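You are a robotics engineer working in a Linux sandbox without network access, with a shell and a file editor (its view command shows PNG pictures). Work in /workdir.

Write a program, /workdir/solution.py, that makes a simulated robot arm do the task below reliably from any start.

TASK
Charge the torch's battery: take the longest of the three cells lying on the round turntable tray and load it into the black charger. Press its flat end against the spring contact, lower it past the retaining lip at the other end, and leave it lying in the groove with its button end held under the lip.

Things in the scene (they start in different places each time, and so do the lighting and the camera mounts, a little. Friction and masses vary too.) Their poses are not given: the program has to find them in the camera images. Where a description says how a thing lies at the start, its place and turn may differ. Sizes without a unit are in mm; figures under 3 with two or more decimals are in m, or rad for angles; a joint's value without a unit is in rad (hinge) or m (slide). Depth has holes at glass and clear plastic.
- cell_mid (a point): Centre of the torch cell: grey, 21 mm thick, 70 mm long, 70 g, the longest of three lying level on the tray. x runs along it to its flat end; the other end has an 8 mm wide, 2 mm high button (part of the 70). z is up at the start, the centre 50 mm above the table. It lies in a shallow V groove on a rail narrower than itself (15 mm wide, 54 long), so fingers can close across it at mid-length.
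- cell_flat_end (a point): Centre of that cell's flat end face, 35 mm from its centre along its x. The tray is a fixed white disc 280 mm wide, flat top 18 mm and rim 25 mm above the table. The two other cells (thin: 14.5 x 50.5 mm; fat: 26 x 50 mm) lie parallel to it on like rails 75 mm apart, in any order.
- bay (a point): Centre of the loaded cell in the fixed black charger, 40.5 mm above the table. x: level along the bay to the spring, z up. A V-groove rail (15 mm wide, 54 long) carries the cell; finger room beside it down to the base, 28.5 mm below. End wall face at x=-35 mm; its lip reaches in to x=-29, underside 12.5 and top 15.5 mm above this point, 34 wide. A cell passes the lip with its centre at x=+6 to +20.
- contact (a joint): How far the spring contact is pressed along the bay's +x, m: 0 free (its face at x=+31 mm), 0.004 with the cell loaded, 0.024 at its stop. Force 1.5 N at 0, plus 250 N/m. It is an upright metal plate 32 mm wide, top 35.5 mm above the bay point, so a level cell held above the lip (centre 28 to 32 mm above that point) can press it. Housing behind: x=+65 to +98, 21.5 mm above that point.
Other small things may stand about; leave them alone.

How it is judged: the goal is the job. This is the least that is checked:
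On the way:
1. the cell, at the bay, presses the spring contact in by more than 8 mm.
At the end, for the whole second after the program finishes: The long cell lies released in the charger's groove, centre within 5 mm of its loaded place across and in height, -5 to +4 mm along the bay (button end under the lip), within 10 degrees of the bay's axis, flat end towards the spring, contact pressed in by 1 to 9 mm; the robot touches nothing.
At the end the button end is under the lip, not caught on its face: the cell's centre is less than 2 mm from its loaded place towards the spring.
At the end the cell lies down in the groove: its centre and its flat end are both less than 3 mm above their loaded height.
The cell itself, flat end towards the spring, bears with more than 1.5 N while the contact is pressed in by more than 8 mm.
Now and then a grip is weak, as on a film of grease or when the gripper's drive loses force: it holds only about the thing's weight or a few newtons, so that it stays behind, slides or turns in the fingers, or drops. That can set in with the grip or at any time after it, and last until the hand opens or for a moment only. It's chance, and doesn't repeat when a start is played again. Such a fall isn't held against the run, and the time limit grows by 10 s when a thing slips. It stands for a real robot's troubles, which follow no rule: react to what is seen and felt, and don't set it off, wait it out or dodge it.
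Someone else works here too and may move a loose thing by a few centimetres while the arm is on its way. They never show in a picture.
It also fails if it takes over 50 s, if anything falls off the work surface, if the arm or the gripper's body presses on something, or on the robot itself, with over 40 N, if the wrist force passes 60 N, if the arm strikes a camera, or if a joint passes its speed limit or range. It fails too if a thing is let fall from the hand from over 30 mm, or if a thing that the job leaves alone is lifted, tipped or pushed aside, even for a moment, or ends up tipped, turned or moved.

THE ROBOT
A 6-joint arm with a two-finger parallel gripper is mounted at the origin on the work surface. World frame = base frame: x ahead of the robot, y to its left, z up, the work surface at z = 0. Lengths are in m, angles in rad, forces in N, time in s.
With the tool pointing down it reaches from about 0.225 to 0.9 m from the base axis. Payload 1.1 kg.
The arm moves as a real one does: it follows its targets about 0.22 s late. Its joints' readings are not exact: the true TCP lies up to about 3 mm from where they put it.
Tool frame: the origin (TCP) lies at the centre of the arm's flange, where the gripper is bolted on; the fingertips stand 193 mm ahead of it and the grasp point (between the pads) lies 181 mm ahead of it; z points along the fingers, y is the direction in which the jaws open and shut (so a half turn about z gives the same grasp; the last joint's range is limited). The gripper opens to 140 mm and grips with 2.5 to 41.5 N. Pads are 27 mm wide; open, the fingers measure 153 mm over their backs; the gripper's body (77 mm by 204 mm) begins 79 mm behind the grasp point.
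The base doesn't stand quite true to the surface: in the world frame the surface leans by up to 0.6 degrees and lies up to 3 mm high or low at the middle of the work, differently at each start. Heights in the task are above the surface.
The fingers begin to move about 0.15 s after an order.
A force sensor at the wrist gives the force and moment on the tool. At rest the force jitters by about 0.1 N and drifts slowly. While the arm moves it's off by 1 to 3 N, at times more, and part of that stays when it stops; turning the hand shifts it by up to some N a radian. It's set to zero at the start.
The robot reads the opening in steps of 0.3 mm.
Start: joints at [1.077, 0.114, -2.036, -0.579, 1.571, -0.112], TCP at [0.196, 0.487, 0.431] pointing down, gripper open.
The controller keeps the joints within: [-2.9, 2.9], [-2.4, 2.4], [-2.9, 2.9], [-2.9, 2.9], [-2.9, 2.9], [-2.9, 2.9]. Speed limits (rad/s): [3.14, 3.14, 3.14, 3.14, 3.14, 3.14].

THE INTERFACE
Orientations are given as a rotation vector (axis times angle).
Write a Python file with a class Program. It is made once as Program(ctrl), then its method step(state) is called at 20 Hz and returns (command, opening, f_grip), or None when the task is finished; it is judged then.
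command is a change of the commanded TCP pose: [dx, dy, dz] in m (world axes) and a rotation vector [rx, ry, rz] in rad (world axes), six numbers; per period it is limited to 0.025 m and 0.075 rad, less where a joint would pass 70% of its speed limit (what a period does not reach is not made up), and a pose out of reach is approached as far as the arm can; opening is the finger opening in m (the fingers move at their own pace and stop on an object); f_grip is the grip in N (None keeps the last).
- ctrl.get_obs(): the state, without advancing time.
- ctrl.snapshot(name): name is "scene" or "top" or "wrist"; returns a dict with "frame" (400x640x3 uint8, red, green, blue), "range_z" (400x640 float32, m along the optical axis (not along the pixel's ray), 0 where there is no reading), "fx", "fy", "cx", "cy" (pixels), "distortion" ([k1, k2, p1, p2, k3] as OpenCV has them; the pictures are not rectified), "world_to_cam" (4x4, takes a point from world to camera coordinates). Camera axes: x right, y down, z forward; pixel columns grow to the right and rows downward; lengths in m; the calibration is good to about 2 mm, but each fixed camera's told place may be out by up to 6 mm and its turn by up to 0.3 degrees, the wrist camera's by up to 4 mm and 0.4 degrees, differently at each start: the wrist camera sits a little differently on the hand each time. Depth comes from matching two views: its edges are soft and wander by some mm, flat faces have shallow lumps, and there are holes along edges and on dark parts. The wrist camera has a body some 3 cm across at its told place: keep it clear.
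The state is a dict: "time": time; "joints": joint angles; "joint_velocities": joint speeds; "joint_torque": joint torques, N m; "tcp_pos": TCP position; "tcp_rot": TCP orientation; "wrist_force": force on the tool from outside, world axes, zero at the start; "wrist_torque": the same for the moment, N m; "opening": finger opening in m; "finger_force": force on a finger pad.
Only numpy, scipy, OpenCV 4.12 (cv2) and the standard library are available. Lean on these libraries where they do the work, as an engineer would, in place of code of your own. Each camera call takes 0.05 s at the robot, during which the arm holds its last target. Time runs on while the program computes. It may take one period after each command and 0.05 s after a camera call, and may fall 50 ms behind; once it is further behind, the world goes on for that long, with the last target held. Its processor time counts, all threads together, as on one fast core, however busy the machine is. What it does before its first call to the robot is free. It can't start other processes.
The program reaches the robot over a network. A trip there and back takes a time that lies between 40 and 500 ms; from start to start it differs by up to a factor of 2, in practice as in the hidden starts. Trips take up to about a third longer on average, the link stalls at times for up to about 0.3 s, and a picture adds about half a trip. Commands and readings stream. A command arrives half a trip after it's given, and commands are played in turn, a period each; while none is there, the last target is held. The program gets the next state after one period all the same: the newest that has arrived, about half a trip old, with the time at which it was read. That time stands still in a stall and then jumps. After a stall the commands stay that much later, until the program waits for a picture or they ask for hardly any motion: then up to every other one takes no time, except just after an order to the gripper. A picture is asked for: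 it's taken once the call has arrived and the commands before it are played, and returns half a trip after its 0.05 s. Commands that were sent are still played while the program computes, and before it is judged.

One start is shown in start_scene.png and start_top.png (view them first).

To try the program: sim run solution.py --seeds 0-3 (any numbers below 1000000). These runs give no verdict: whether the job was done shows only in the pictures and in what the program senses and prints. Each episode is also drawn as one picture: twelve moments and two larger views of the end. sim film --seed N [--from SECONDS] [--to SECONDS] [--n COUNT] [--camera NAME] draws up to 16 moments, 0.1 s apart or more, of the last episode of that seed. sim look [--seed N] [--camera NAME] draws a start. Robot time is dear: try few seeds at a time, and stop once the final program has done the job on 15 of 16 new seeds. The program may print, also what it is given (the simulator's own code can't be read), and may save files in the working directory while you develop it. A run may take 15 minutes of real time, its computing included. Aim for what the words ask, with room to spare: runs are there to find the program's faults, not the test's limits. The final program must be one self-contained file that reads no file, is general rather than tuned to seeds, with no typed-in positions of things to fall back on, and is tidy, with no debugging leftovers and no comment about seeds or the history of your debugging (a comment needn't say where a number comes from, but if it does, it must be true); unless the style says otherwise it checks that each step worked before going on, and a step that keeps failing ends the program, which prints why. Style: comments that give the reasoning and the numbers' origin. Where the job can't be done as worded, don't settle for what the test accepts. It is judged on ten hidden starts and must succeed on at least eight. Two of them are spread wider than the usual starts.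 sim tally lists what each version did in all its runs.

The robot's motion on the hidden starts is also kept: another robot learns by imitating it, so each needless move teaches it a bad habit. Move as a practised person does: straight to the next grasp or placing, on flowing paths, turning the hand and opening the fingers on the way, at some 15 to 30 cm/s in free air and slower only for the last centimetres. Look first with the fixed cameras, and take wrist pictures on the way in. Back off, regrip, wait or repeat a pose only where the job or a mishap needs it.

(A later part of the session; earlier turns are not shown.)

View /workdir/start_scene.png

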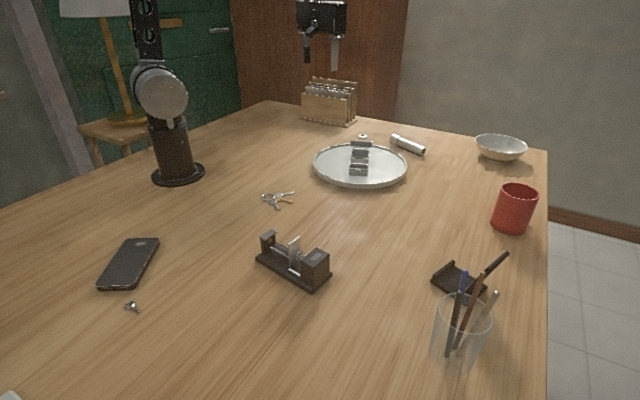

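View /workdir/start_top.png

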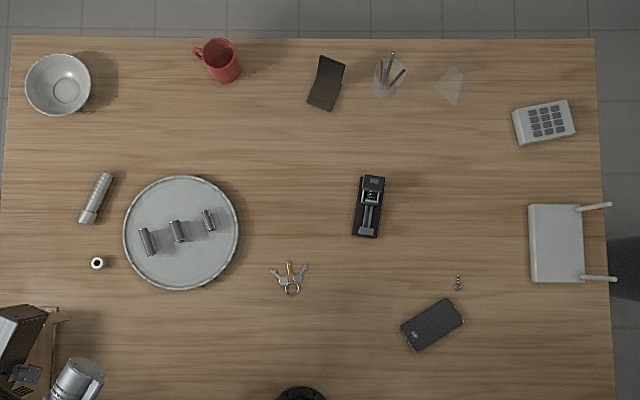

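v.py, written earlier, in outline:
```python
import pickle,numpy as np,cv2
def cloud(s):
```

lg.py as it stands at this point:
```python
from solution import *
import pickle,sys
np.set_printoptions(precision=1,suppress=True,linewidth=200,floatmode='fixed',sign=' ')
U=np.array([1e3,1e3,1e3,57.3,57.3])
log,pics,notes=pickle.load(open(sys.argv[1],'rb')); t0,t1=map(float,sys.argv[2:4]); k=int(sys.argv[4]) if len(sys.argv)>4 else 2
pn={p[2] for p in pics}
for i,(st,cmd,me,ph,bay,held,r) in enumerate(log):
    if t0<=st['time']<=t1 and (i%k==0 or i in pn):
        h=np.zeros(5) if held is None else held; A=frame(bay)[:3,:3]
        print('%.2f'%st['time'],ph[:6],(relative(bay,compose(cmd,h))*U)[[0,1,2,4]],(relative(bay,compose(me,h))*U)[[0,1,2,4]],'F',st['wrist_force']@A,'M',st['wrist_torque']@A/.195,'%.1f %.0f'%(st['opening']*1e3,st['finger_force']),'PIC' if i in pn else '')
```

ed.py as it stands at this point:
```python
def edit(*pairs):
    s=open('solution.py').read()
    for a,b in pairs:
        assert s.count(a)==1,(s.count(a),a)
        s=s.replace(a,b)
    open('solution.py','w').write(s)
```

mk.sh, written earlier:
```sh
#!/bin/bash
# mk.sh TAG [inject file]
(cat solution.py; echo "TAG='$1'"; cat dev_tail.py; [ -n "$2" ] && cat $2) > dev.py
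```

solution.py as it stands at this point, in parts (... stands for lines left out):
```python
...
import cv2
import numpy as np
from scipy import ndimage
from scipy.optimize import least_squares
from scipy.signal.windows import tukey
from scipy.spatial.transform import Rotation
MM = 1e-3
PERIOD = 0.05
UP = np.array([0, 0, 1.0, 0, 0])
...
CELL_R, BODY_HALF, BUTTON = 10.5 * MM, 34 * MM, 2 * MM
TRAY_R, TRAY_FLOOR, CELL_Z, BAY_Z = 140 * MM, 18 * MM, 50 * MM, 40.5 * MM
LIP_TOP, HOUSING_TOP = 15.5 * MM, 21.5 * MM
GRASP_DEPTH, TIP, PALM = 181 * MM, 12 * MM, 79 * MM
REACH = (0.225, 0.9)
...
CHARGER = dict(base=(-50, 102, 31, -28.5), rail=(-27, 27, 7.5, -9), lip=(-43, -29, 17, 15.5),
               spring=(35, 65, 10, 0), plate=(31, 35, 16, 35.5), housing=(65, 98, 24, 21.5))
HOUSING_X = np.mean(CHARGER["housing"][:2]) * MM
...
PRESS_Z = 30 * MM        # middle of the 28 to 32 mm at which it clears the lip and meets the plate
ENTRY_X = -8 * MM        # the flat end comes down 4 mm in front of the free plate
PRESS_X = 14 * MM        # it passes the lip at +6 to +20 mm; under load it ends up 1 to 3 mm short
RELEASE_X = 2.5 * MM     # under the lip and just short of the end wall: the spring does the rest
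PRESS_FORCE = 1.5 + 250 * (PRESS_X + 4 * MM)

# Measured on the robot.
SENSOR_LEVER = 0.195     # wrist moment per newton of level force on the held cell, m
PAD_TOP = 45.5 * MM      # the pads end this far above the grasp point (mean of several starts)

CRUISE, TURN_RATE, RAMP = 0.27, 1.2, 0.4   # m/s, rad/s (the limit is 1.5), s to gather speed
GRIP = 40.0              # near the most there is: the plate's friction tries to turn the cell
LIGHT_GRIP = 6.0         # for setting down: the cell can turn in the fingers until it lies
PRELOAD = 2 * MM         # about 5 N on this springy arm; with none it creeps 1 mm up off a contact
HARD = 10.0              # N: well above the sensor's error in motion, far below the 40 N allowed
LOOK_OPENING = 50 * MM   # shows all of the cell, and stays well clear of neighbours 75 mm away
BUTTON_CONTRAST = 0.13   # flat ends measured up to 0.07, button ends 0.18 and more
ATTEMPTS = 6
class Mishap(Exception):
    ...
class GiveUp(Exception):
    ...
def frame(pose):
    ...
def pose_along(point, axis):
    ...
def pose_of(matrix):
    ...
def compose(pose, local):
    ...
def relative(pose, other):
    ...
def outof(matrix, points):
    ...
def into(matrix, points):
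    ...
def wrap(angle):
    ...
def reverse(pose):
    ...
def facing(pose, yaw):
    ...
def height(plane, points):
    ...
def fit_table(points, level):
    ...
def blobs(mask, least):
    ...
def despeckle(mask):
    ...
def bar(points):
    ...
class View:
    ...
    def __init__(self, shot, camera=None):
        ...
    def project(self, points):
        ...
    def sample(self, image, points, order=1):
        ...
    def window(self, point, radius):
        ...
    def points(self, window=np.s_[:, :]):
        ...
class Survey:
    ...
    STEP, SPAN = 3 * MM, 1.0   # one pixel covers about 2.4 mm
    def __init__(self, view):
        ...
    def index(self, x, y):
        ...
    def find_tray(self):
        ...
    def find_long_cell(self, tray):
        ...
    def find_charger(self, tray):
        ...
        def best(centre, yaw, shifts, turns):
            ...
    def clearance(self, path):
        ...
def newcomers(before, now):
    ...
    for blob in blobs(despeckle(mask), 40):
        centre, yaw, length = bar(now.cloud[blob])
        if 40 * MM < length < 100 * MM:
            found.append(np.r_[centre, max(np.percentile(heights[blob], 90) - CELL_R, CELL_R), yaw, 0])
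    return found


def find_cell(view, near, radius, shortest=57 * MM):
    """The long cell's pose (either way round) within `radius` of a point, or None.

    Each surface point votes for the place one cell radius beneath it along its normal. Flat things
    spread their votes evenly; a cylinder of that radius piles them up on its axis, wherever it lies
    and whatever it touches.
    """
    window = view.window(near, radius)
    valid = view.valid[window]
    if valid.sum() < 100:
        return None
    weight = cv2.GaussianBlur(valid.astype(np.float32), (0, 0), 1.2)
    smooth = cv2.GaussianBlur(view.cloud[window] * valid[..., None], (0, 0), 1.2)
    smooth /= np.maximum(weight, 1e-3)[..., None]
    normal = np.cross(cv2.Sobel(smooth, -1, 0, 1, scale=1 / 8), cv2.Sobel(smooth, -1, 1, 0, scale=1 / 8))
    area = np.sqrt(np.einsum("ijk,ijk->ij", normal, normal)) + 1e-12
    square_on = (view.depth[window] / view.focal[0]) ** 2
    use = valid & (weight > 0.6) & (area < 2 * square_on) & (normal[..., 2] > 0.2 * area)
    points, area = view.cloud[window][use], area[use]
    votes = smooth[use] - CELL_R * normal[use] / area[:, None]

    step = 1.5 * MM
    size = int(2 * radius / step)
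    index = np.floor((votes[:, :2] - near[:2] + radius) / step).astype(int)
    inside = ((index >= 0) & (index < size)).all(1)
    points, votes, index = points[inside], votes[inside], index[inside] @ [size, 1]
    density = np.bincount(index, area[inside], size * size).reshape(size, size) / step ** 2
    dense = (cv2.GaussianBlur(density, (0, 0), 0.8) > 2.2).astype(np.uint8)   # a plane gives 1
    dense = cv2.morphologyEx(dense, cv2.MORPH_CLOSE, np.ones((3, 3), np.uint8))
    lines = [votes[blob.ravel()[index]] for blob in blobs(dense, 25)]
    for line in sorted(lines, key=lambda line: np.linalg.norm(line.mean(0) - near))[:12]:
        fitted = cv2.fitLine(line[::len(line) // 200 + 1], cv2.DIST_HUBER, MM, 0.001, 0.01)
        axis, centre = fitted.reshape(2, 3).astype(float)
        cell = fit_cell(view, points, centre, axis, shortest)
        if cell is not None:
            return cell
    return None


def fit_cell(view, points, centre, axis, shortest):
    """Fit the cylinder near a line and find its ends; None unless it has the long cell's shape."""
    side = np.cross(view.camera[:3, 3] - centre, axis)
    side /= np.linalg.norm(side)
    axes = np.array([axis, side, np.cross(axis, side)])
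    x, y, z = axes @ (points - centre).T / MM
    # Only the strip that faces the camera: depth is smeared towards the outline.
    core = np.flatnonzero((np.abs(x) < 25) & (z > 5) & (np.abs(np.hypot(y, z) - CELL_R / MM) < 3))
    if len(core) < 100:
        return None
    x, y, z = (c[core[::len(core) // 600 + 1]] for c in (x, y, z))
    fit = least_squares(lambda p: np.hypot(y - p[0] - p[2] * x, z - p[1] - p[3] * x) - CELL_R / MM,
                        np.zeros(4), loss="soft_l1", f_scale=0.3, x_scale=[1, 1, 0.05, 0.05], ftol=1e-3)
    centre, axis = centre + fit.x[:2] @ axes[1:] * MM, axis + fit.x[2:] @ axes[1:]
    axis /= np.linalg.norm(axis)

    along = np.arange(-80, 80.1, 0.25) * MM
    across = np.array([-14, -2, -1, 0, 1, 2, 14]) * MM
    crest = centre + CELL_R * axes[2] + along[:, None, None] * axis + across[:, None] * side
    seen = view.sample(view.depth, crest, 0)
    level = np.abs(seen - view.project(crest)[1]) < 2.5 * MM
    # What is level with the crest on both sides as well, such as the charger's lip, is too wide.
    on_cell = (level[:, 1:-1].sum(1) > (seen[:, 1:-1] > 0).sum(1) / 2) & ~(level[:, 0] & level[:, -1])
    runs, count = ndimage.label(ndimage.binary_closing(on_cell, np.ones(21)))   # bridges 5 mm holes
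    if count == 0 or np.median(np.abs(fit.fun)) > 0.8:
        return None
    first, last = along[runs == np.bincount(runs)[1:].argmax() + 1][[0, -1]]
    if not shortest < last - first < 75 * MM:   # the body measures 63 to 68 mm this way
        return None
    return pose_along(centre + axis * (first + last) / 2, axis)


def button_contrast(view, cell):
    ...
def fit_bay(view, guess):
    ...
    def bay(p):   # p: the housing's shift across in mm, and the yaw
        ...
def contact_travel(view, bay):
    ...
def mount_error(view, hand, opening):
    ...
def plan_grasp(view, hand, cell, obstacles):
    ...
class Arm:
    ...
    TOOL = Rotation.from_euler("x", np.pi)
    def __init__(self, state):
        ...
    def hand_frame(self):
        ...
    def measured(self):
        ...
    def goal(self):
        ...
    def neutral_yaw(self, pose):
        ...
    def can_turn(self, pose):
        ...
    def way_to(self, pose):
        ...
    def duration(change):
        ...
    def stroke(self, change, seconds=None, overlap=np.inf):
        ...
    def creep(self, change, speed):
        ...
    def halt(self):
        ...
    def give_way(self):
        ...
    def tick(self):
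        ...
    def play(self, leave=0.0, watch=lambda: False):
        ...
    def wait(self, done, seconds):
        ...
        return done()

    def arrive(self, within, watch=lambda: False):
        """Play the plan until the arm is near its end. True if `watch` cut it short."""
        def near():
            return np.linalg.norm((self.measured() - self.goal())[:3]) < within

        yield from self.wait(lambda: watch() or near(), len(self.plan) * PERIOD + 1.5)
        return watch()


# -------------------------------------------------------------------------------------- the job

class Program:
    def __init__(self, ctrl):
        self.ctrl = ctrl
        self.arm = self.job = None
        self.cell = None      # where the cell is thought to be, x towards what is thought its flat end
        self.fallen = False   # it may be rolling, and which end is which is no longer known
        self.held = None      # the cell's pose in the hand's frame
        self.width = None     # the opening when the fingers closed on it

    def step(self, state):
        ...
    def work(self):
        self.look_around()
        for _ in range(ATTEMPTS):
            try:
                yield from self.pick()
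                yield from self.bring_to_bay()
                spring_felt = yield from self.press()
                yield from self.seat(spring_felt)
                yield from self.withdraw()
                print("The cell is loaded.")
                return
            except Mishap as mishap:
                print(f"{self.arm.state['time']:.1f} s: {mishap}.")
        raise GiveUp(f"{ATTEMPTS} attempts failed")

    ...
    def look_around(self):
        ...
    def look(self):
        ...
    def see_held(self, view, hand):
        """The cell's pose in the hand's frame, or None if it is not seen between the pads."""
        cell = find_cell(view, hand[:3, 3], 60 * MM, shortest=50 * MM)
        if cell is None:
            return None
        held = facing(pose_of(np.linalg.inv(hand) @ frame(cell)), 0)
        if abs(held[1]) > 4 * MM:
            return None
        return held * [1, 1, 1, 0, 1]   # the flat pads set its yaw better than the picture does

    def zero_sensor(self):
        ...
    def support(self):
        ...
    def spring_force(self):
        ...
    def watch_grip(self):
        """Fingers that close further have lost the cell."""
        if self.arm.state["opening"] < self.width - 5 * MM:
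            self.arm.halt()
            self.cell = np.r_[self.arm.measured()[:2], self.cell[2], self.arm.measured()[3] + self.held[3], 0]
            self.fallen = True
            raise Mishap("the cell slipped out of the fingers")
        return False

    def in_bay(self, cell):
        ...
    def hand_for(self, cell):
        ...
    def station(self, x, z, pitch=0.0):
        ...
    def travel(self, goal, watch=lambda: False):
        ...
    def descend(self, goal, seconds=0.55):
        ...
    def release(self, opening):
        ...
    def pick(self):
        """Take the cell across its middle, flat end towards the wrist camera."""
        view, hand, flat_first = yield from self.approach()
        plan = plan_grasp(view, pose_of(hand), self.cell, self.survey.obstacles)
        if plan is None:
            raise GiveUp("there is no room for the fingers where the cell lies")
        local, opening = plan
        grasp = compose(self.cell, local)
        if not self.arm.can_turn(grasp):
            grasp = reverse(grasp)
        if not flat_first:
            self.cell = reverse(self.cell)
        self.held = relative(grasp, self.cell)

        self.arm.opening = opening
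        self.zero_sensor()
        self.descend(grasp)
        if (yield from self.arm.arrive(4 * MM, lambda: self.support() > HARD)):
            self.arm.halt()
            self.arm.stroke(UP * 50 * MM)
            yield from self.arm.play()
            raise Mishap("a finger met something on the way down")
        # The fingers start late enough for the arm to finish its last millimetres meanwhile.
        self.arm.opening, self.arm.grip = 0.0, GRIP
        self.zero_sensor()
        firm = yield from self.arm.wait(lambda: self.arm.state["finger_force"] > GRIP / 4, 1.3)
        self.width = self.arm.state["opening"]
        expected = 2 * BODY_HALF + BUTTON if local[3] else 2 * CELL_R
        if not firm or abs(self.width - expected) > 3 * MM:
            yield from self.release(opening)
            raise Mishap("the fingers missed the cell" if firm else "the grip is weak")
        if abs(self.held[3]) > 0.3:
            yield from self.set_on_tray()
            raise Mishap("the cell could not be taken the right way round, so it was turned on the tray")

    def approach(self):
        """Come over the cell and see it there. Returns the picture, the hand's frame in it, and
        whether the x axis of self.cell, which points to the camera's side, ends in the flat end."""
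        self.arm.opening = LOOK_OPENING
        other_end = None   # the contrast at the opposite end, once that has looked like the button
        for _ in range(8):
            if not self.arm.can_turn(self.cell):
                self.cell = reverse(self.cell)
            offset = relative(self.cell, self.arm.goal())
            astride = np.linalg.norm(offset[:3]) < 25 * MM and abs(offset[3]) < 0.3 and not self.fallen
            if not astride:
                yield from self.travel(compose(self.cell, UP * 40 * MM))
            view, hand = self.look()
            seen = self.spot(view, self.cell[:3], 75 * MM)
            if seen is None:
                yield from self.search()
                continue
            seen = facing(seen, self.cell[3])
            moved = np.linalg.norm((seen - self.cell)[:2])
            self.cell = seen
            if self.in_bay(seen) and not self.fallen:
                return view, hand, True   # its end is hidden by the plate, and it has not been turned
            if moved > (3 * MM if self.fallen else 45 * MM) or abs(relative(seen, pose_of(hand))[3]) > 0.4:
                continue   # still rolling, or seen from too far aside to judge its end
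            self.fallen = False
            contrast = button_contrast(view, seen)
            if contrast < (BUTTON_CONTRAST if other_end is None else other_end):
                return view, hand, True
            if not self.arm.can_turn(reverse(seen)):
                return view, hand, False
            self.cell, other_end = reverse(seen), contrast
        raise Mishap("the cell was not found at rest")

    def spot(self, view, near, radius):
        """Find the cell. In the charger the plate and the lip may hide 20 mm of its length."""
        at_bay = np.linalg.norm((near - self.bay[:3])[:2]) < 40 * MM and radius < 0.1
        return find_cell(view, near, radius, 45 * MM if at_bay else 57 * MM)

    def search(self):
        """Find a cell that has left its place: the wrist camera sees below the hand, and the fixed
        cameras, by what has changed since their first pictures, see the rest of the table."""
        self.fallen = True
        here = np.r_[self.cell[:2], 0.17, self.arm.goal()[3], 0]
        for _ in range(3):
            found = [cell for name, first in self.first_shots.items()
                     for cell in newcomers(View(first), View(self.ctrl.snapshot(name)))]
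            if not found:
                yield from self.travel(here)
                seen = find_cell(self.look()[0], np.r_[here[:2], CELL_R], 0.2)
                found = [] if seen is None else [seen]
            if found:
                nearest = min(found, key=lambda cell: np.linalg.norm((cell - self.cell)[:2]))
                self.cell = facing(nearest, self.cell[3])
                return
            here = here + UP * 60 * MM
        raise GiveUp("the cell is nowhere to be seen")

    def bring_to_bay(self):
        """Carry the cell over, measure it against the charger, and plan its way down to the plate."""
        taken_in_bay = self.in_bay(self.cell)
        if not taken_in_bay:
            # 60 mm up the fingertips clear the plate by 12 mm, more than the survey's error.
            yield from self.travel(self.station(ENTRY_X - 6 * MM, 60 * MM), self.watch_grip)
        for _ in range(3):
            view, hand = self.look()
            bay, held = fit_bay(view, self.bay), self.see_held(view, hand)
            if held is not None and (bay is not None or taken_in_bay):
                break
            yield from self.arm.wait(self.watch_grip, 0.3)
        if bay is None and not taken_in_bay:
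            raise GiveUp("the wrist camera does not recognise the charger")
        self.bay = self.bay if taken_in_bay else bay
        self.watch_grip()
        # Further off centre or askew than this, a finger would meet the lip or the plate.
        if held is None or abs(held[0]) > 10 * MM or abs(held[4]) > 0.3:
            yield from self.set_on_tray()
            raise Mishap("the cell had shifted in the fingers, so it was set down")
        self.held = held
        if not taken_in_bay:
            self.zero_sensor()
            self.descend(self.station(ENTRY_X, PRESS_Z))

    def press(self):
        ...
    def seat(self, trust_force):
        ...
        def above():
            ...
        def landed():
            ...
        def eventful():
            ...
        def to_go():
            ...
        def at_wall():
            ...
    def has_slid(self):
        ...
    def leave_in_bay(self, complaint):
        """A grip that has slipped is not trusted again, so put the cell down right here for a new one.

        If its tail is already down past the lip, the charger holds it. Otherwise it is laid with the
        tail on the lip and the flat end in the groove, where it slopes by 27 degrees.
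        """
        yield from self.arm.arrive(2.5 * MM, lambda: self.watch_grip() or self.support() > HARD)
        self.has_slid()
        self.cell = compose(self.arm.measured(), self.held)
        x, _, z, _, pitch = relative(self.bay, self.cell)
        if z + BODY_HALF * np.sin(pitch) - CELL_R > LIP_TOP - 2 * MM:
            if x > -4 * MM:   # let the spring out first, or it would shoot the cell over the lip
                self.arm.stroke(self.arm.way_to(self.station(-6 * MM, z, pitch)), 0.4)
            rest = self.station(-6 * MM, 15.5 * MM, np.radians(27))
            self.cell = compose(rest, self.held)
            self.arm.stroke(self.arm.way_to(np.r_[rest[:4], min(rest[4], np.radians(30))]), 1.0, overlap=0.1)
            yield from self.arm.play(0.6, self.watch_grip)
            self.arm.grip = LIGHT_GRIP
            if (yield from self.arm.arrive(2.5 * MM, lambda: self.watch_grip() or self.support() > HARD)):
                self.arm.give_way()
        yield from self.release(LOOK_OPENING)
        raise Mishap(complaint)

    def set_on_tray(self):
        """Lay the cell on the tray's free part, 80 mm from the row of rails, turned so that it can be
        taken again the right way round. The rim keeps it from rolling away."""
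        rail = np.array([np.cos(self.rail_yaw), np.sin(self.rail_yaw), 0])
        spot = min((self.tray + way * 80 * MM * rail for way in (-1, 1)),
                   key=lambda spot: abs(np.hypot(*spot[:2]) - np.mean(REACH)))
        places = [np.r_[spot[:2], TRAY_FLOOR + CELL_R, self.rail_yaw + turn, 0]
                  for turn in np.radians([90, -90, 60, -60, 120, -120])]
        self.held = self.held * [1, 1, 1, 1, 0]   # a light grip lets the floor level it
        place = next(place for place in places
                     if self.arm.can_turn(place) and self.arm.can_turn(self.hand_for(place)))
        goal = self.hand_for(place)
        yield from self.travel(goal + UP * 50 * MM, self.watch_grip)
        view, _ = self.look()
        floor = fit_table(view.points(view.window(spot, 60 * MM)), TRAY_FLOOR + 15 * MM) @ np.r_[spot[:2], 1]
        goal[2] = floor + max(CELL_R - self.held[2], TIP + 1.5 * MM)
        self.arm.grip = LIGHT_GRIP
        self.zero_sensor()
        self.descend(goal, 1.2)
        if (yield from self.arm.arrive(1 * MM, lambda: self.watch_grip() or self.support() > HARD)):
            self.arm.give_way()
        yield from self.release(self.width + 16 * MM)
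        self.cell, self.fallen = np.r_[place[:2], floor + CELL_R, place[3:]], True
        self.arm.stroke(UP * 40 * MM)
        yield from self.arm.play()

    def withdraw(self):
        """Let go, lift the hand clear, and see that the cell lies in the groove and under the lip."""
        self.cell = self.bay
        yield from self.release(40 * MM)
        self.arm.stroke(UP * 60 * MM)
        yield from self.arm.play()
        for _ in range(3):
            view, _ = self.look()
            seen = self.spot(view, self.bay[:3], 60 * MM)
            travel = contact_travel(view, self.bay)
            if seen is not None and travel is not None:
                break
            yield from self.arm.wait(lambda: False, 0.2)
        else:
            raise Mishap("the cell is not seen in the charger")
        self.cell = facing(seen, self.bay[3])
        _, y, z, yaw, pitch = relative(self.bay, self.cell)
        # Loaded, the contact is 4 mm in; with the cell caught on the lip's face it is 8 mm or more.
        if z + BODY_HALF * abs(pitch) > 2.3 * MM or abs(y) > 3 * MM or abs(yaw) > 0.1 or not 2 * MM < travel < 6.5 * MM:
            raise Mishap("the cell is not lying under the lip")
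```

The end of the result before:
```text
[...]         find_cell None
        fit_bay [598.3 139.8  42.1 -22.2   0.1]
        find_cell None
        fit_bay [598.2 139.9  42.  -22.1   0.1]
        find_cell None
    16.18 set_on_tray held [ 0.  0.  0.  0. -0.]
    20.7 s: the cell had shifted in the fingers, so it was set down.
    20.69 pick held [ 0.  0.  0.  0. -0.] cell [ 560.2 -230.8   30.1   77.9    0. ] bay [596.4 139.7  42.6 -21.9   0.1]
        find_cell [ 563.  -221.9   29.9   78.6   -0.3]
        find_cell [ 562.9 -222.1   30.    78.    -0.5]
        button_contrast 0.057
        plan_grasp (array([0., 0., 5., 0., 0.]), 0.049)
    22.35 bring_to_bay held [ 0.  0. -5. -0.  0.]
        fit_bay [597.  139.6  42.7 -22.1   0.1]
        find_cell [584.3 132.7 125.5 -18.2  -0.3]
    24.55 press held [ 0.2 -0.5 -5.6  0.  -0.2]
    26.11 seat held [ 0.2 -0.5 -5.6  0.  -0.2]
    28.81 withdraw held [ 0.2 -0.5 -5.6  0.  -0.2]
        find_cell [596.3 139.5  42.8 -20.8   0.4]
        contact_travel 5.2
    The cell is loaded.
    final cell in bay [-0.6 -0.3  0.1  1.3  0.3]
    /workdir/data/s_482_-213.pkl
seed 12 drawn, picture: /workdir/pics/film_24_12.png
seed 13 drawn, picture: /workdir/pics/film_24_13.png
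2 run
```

```bash
cd /workdir; cat > vp.py <<'E'
import pickle,cv2,numpy as np,sys
from v import hm
log,pics,notes=pickle.load(open(sys.argv[1],'rb'))
w=[(i,p) for i,p in enumerate(pics) if p[0]=='wrist'][int(sys.argv[2]):][:14]; ims=[]
for i,p in w:
    a=cv2.resize(p[1]['frame'][100:350,230:410,::-1],None,fx=1.5,fy=1.5); cv2.putText(a,f'{i} {p[3]} {log[min(p[2],len(log)-1)][0]["time"]:.1f}',(3,15),0,.5,(0,255,255),1)
    ims.append(np.vstack([a,cv2.resize(hm(p[1],0,.1)[100:350,230:410],None,fx=1.5,fy=1.5)]))
ims+=[ims[0]*0]*(-len(ims)%7)
cv2.imwrite('a.png',np.vstack([np.hstack(ims[i:i+7]) for i in range(0,len(ims),7)]))
E
python3 vp.py data/s_482_-213.pkl 3; python3 lg.py data/s_457_-102.pkl 7.5 11.2 4
```

View /workdir/a.png

```text
7.58 leave_ [ 2.3 -0.2 24.9 -0.6] [-0.2  0.1 26.3 -0.8] F [-1.1  0.2  0.3] M [-0.1  1.1  0.1] 20.9 1 PIC
7.78 leave_ [ 2.1 -0.2 25.0 -0.6] [ 2.4  0.0 26.1 -0.8] F [-1.6  0.1  0.2] M [-0.0  1.1  0.1] 20.9 1 PIC
8.11 leave_ [-2.9 -0.0 25.8 -0.7] [ 2.7  0.1 26.0 -0.8] F [-1.9  0.1  0.5] M [-0.2  1.6  0.1] 20.9 2 
8.31 leave_ [-5.1  0.0 25.7  0.2] [ 2.1 -0.4 26.1 -0.9] F [ 0.3  0.1  0.0] M [-0.1 -0.3  0.0] 20.9 2 
8.51 leave_ [-5.3  0.0 23.2  6.5] [-2.5 -0.2 26.7 -0.7] F [ 0.2  0.9 -0.1] M [-0.0 -0.3 -0.0] 20.9 2 
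8.71 leave_ [-5.4  0.0 19.9 15.3] [-6.1  0.6 25.7  2.8] F [-0.3 -0.0 -0.8] M [-0.1 -0.4 -0.0] 20.9 2 
8.91 leave_ [-5.2  0.0 16.8 23.6] [-5.9  0.8 22.8 10.0] F [-0.4 -0.1 -0.0] M [-0.2 -1.1  0.1] 20.9 2 
9.11 leave_ [-5.0  0.0 15.5 26.9] [-5.4  0.7 19.4 18.4] F [ 0.1  0.2 -0.8] M [-0.1 -1.7  0.0] 20.9 2 
9.31 leave_ [-5.0  0.0 15.5 27.0] [-4.6  1.1 17.8 24.4] F [-1.8 -0.3  4.7] M [-1.1  1.3  0.2] 20.9 4 
9.51 leave_ [-5.0  0.0 15.5 27.0] [-4.5  1.3 18.0 26.3] F [-2.4 -1.0  6.3] M [-1.2  1.9  0.2] 20.9 5 
9.71 leave_ [-5.0  0.0 15.5 27.0] [-4.8  1.4 18.1 26.6] F [-2.4 -0.8  5.8] M [-1.2  1.7  0.2] 20.9 4 
9.91 leave_ [-5.0  0.0 15.5 27.0] [-4.8  1.4 18.2 26.7] F [-2.2 -0.8  5.8] M [-1.3  1.7  0.3] 20.9 4 
10.11 leave_ [-5.0  0.0 15.5 27.0] [-4.8  1.4 18.2 26.7] F [-2.4 -0.9  6.1] M [-1.3  1.8  0.3] 20.9 4 
10.31 leave_ [-5.0  0.0 15.5 27.0] [-4.8  1.4 18.2 26.7] F [-2.3 -0.8  6.0] M [-1.2  1.7  0.2] 20.9 4 
10.51 leave_ [-5.0  0.0 15.5 27.0] [-4.8  1.4 18.2 26.7] F [-2.4 -0.9  6.0] M [-1.2  1.7  0.3] 20.9 4 
10.71 leave_ [-5.0  0.0 15.5 27.0] [-4.8  1.4 18.2 26.7] F [-2.4 -0.9  6.0] M [-1.3  1.7  0.3] 20.9 4 
10.91 leave_ [-5.0  0.0 15.5 27.0] [-4.8  1.4 18.2 26.7] F [-2.1 -0.9  6.0] M [-1.4  1.7  0.3] 20.9 8 
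11.06 search [-5.0  0.0 16.3 27.0] [-4.8  1.0 17.3 26.7] F [-0.0  0.2  0.4] M [-0.1 -1.9  0.1] 42.3 0 PIC
```

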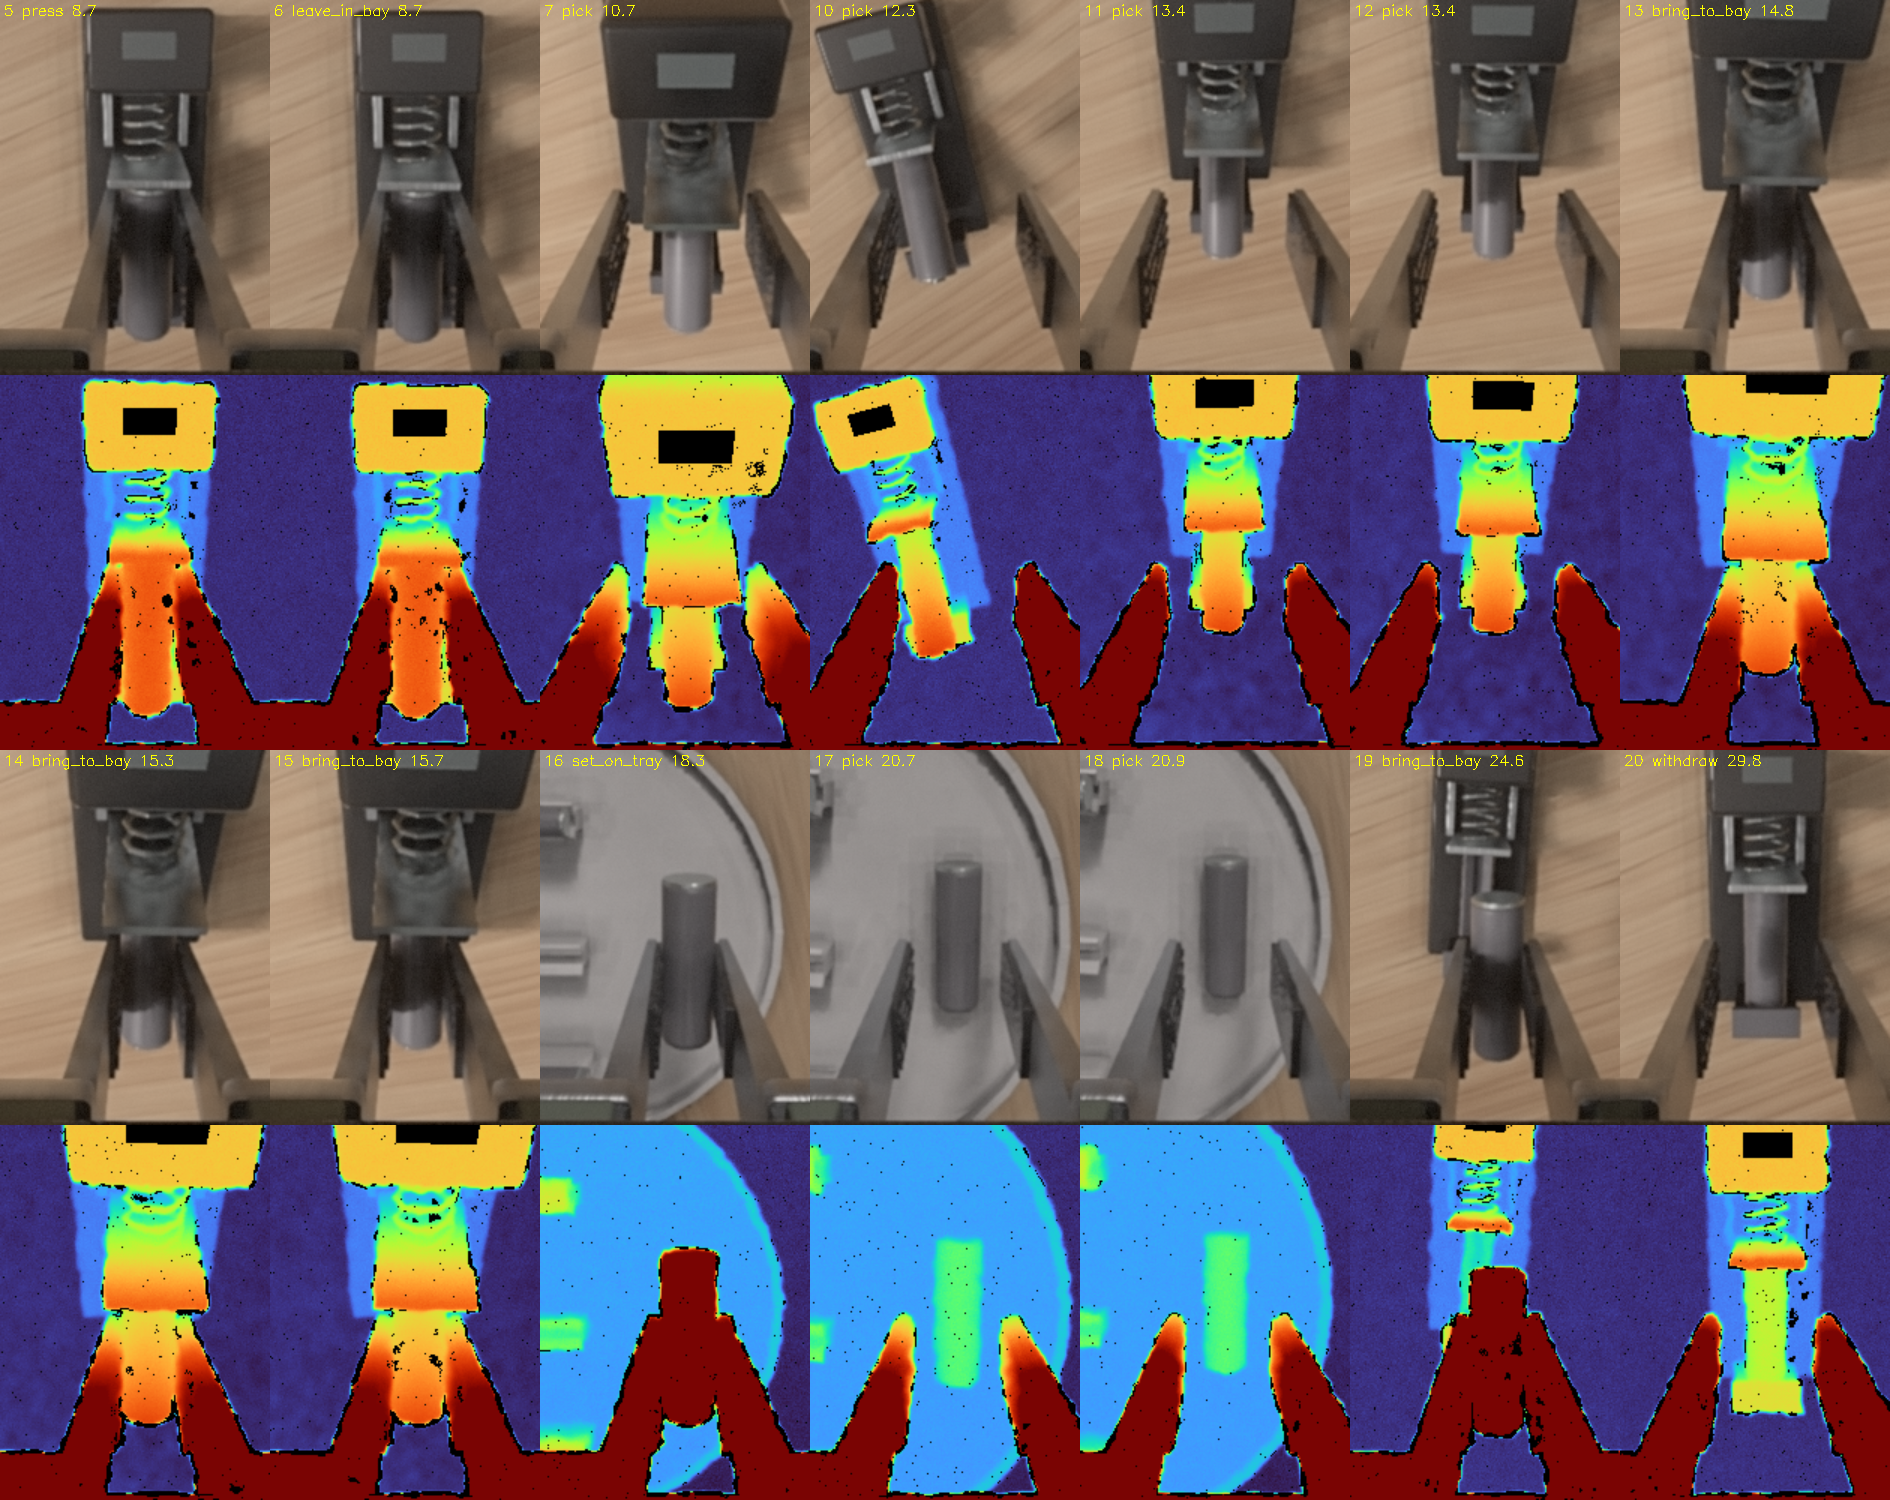

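```bash
cd /workdir; python3 - <<'E'
s=open('solution.py').read()
a=s.index("    def approach(self):"); b=s.index("    def bring_to_bay(self):")
s=s[:a]+'''    def approach(self):
        """Come over the cell and see it there. Returns the picture, the hand's frame in it, and
        whether the x axis of self.cell, which points to the camera's side, ends in the flat end."""
        self.arm.opening = LOOK_OPENING
        other_end = None   # the contrast at the opposite end, once that has looked like the button
        for _ in range(10):
            if self.lost:
                yield from self.search()
            if not self.arm.can_turn(self.cell):
                self.cell = reverse(self.cell)
            offset = relative(self.cell, self.arm.goal())
            if np.linalg.norm(offset[:3]) > 25 * MM or abs(offset[3]) > 0.3:   # not already astride it
                yield from self.travel(compose(self.cell, UP * 40 * MM))
            view, hand = self.look()
            seen = find_cell(view, self.cell[:3], 75 * MM, self.bay)
            if seen is None:
                self.lost = True
                continue
            moved = np.linalg.norm((seen - self.cell)[:2])
            self.cell = facing(seen, self.cell[3])
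            askew = abs(relative(self.cell, pose_of(hand))[3]) > 0.4
            if askew or moved > (3 * MM if self.loose else 45 * MM):
                continue   # seen from too far aside to judge its end, or still rolling
            if self.in_bay(self.cell):
                return view, hand, True   # the plate hides its end, but that is how it was brought
            contrast = button_contrast(view, self.cell)
            if contrast < (BUTTON_CONTRAST if other_end is None else other_end):
                return view, hand, True
            if not self.arm.can_turn(reverse(self.cell)):
                return view, hand, False
            self.cell, other_end = reverse(self.cell), contrast
        raise Mishap("the cell was not found at rest")

    def search(self):
        """Find a cell that has left its place: the wrist camera sees below the hand, and the fixed
        cameras, by what has changed since their first pictures, see the rest of the table."""
        yield from self.release(LOOK_OPENING)
        for _ in range(3):
            view, hand = self.look()
            seen = find_cell(view, np.r_[hand[:2, 3], TRAY_FLOOR], 0.18, self.bay)
            found = [] if seen is None else [seen]
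            for name, first in self.first_shots.items():
                found = found or [cell for cell in newcomers(View(first), View(self.ctrl.snapshot(name)))
                                  if all(np.linalg.norm((cell - tried)[:2]) > 30 * MM for tried in self.tried)]
            if found:
                self.cell = facing(min(found, key=lambda cell: np.linalg.norm((cell - self.cell)[:2])), self.cell[3])
                self.tried.append(self.cell)
                self.lost, self.loose = False, True
                return
            self.arm.stroke(UP * 70 * MM)
            yield from self.arm.arrive(20 * MM)
        raise GiveUp("the cell is nowhere to be seen")

'''+s[b:]
open('solution.py','w').write(s)
from ed import edit
edit(
("def find_cell(view, near, radius, shortest=57 * MM):","def find_cell(view, near, radius, bay):"),
("fit_cell(view, points, centre, axis, shortest)\n","fit_cell(view, points, centre, axis, np.linalg.norm((centre - bay[:3])[:2]) < 45 * MM)\n"),
('''def fit_cell(view, points, centre, axis, shortest):
    """Fit the cylinder near a line and find its ends; None unless it has the long cell's shape."""''',
'''def fit_cell(view, points, centre, axis, at_bay):
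    """Fit the cylinder near a line and find its ends; None unless it has the long cell's shape.

    At the bay, where no other cell can be, the plate or the lip may hide up to half of it.
    """'''),
('''    level = np.abs(seen - view.project(crest)[1]) < 2.5 * MM
''','''    nearer = np.where(seen > 0, view.project(crest)[1] - seen, np.nan)
    level = np.abs(nearer) < 2.5 * MM
'''),
('''    if not shortest < last - first < 75 * MM:   # the body measures 63 to 68 mm this way
        return None
    return pose_along(centre + axis * (first + last) / 2, axis)
''','''    middle, shortest = (first + last) / 2, 57 * MM
    if at_bay and last - first < SEEN_LENGTH:
        beyond = (nearer[np.abs(along - place) < 2 * MM, 1:-1] for place in (first - 4 * MM, last + 4 * MM))
        hidden = [np.sum(depths > -2.5 * MM) > np.sum(depths < -2.5 * MM) for depths in beyond]
        if any(hidden):   # measure from the end that shows
            middle += (SEEN_LENGTH - last + first) / 2 * (int(hidden[1]) - int(hidden[0]))
            shortest = BODY_HALF
    if not shortest < last - first < 75 * MM:
        return None
    return pose_along(centre + axis * middle, axis)
'''),
("PAD_TOP = 45.5","SEEN_LENGTH = 65.5 * MM  # the long cell's body in the wrist camera's depth, which rounds its ends\nPAD_TOP = 45.5"),
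("60 * MM, shortest=50 * MM)","60 * MM, self.bay)"),
("self.spot(view, self.bay[:3], 60 * MM)","find_cell(view, self.bay[:3], 60 * MM, self.bay)"),
("        self.fallen = False   # it may be rolling, and which end is which is no longer known\n",
 "        self.lost = False     # it has to be searched for\n        self.loose = False    # it has left its rail and may be rolling\n        self.tried = []       # places to which searches have led since it was last held\n"),
('''            self.cell = np.r_[self.arm.measured()[:2], self.cell[2], self.arm.measured()[3] + self.held[3], 0]
            self.fallen = True
''','''            self.cell, self.lost = compose(self.arm.measured(), self.held), True
'''),
("self.cell, self.fallen = np.r_","self.cell, self.loose = np.r_"),
("        if abs(self.held[3]) > 0.3:\n","        self.loose, self.tried = False, []\n        if abs(self.held[3]) > 0.3:\n"),
("len(self.plan) * PERIOD + 1.5)","len(self.plan) * PERIOD + 1.0)"),
("self.station(-6 * MM, 15.5 * MM, np.radians(27))","self.station(-6 * MM, 17 * MM, np.radians(27))"),
)
E
cat > t7.py <<'E'
from solution import *
import pickle,sys
np.set_printoptions(precision=1,suppress=True,linewidth=200)
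U=np.array([1e3,1e3,1e3,57.3,57.3])
for f in sys.argv[1:]:
    log,pics,notes=pickle.load(open(f,'rb')); b=log[-1][4]; v=View(pics[-1][1]); b=fit_bay(v,b)
    for i,p in enumerate(pics):
        if p[0]=='wrist' and i>3:
            c=find_cell(View(p[1]),b[:3]+[0,0,.015],.075,b); print(i,p[3],None if c is None else relative(b,facing(c,b[3]))*U)
E
python3 t7.py data/s_482_-213.pkl data/a_563_-124.pkl data/w_548_88.pkl
cat > i_drop.py <<'E'
def inject(s,r):
    if s.count.get('bring_to_bay')==1 and s.phase=='bring_to_bay':
        d=np.linalg.norm((s.arm.pose-s.cell)[:2])/np.linalg.norm((s.bay-s.cell)[:2])
        if d>FRAC and not hasattr(s,'n'): s.n=0
    if hasattr(s,'n') and s.n<4: s.n+=1; return r[0],0.024,r[2]
    return r
Program.inject=inject
E
(cat i_drop.py; echo FRAC=0.55) > i.py; ./mk.sh d i.py; sim run dev.py --seeds 14-16
```

```text
4 bring_to_bay [-5.7 -6.  79.3 -0.1  0.1]
5 press [ 0.8 -0.1 25.9 -0.3 -0.6]
6 leave_in_bay [ 0.9 -0.2 25.7  0.2 -0.3]
7 pick [-4.3 -0.4 13.8  1.  29. ]
10 pick [-7.6 -0.7 15.2  1.7 29.6]
11 pick [-4.1 -0.2 14.1  2.1 29. ]
12 pick [-3.5  0.1 13.7  2.3 29.5]
13 bring_to_bay [-4.4 -0.3 13.9  1.4 29.1]
14 bring_to_bay [-4.4 -0.5 13.9  1.  28.9]
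15 bring_to_bay [-4.3 -0.5 13.8  1.2 28.8]
16 set_on_tray None
17 pick None
18 pick None
19 bring_to_bay [ -9.3 -11.4  82.9   4.1  -0.5]
20 withdraw [-0.8 -0.7  0.2  1.3 -0. ]
4 bring_to_bay [-14.6  -5.5  80.4   2.3  -0.8]
5 withdraw [-0.5  0.6  2.1  0.2 -0.5]
6 pick [-7.1  0.6  2.1  0.3  0.1]
7 bring_to_bay [-0.2  0.4  1.9 -0.3 -0. ]
8 withdraw [0.8 0.1 0.3 0.  0.2]
4 bring_to_bay [-17.6   5.3  81.3  -3.2   0.6]
5 check_hold [ 0.5  0.2 -0.2 -0.6 -0. ]
6 leave_in_bay None
7 pick [-2.8  0.2 -0.2 -0.3 -0. ]
8 bring_to_bay [-1.1  0.1  0.1  0.1 -0.4]
9 check_hold [ 0.2 -0.8  0.4 -0.1 -0. ]
10 leave_in_bay None
11 pick [-3.3  0.2 -0.  -0.3  0. ]
12 bring_to_bay [-1.2  0.2 -0.   0.3 -0.1]
13 withdraw [-0.   0.3  0.1 -0.1 -0.3]
seed 14: ran (18.22 s)
  peaks (forces smoothed over 0.04 s; joint_speed as a share of its limit): {'wrist_N': 13.98, 'joint_speed': 0.24}
  printed:
        mount_error [ 0.  -0.3  0. ]
    0.00 pick held None cell [ 518.7 -366.5   50.    -3.    -0. ] bay [453.6 260.2  40.5  12.    0. ]
        find_cell [ 521.9 -370.4   52.1   -5.9   -0.4]
        button_contrast 0.019
        plan_grasp (array([0., 0., 0., 0., 0.]), 0.049)
    5.53 bring_to_bay held [ 0.  0.  0. -0.  0.]
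    7.7 s: the cell slipped out of the fingers.
    7.72 pick held [ 0.  0.  0. -0.  0.] cell [472.8  23.7 119.7   5.3  -0.4] bay [453.6 260.2  40.5  12.    0. ]
    7.72 search held [ 0.  0.  0. -0.  0.]
        find_cell None
        newcomers []
        newcomers [array([466.3, 101.5,  10.5, 171.2,   0. ])]
        find_cell [465.5 123.7  10.2   5.5  -0.2]
        find_cell [466.6 123.6  10.4   4.3  -0.6]
        button_contrast 0.027
        plan_grasp (array([0. , 0. , 4.7, 0. , 0. ]), 0.049)
    11.28 bring_to_bay held [ 0.   0.  -4.7  0.  -0. ]
        fit_bay [453.  252.5  39.5  10.7  -0.3]
        find_cell [442.6 246.5 119.5  11.5  -0.3]
    12.57 press held [-1.  -0.5 -5.9  0.  -0. ]
    13.92 seat held [-1.  -0.5 -5.9  0.  -0. ]
    15.87 withdraw held [-1.  -0.5 -5.9  0.  -0. ]
        find_cell [451.4 251.5  39.6  11.3  -0.5]
        contact_travel 4.6
    The cell is loaded.
    final cell in bay [-1.8 -0.8  0.1  0.6 -0.1]
    /workdir/data/d_527_-295.pkl
seed 15: stopped at 7.04 s: the force at the wrist passed 60 N (7.04 s)
  peaks (forces smoothed over 0.04 s; joint_speed as a share of its limit): {'wrist_N': 60.02, 'joint_speed': 0.17}
  printed:
        mount_error [0.  4.4 2.1]
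    0.00 pick held None cell [574.8 254.4  50.    0.6  -0. ] bay [ 523.2 -131.    40.5   -5.     0. ]
        find_cell [576.4 253.2  51.5  -7.9   0.9]
        button_contrast 0.0
        plan_grasp (array([0., 0., 0., 0., 0.]), 0.049)
    3.89 bring_to_bay held [ 0.  0.  0. -0. -0.]
    5.6 s: the cell slipped out of the fingers.
    5.59 pick held [ 0.  0.  0. -0. -0.] cell [532.6  -4.6 119.5  -6.    0.3] bay [ 523.2 -131.    40.5   -5.     0. ]
    5.59 search held [ 0.  0.  0. -0. -0.]
        find_cell [495.9 -80.2   9.3  -1.6   0.5]
        find_cell [494.8 -80.4   9.3  -0.7   0.2]
        button_contrast 0.026
        plan_grasp (array([ 0. ,  0. ,  4.6, 90. ,  0. ]), 0.1)
seed 16: stopped at 8.25 s: the force at the wrist passed 60 N (8.25 s)
  peaks (forces smoothed over 0.04 s; joint_speed as a share of its limit): {'wrist_N': 60.48, 'joint_speed': 0.21}
  printed:
        mount_error [0.  1.3 1.7]
    0.00 pick held None cell [ 542.3 -170.5   50.     9.5   -0. ] bay [578.5 148.6  40.5  16.    0. ]
        find_cell [ 549.9 -163.1   55.1   13.4   -0. ]
        button_contrast 0.026
        plan_grasp (array([0., 0., 0., 0., 0.]), 0.049)
    5.04 bring_to_bay held [0. 0. 0. 0. 0.]
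    6.6 s: the cell slipped out of the fingers.
    6.59 pick held [0. 0. 0. 0. 0.] cell [561.8  53.5 120.7  15.3  -0.1] bay [578.5 148.6  40.5  16.    0. ]
    6.59 search held [0. 0. 0. 0. 0.]
        find_cell [536.   96.3  14.6  13.7   0. ]
        find_cell [536.3  96.5  14.4  13.9   0. ]
        button_contrast 0.0
        plan_grasp (array([ 0. , -6. ,  4.8, 90. ,  0. ]), 0.1)
seed 14 drawn, picture: /workdir/pics/film_27_14.png
seed 15 drawn, picture: /workdir/pics/film_27_15.png
seed 16 drawn, picture: /workdir/pics/film_27_16.png
3 run
```

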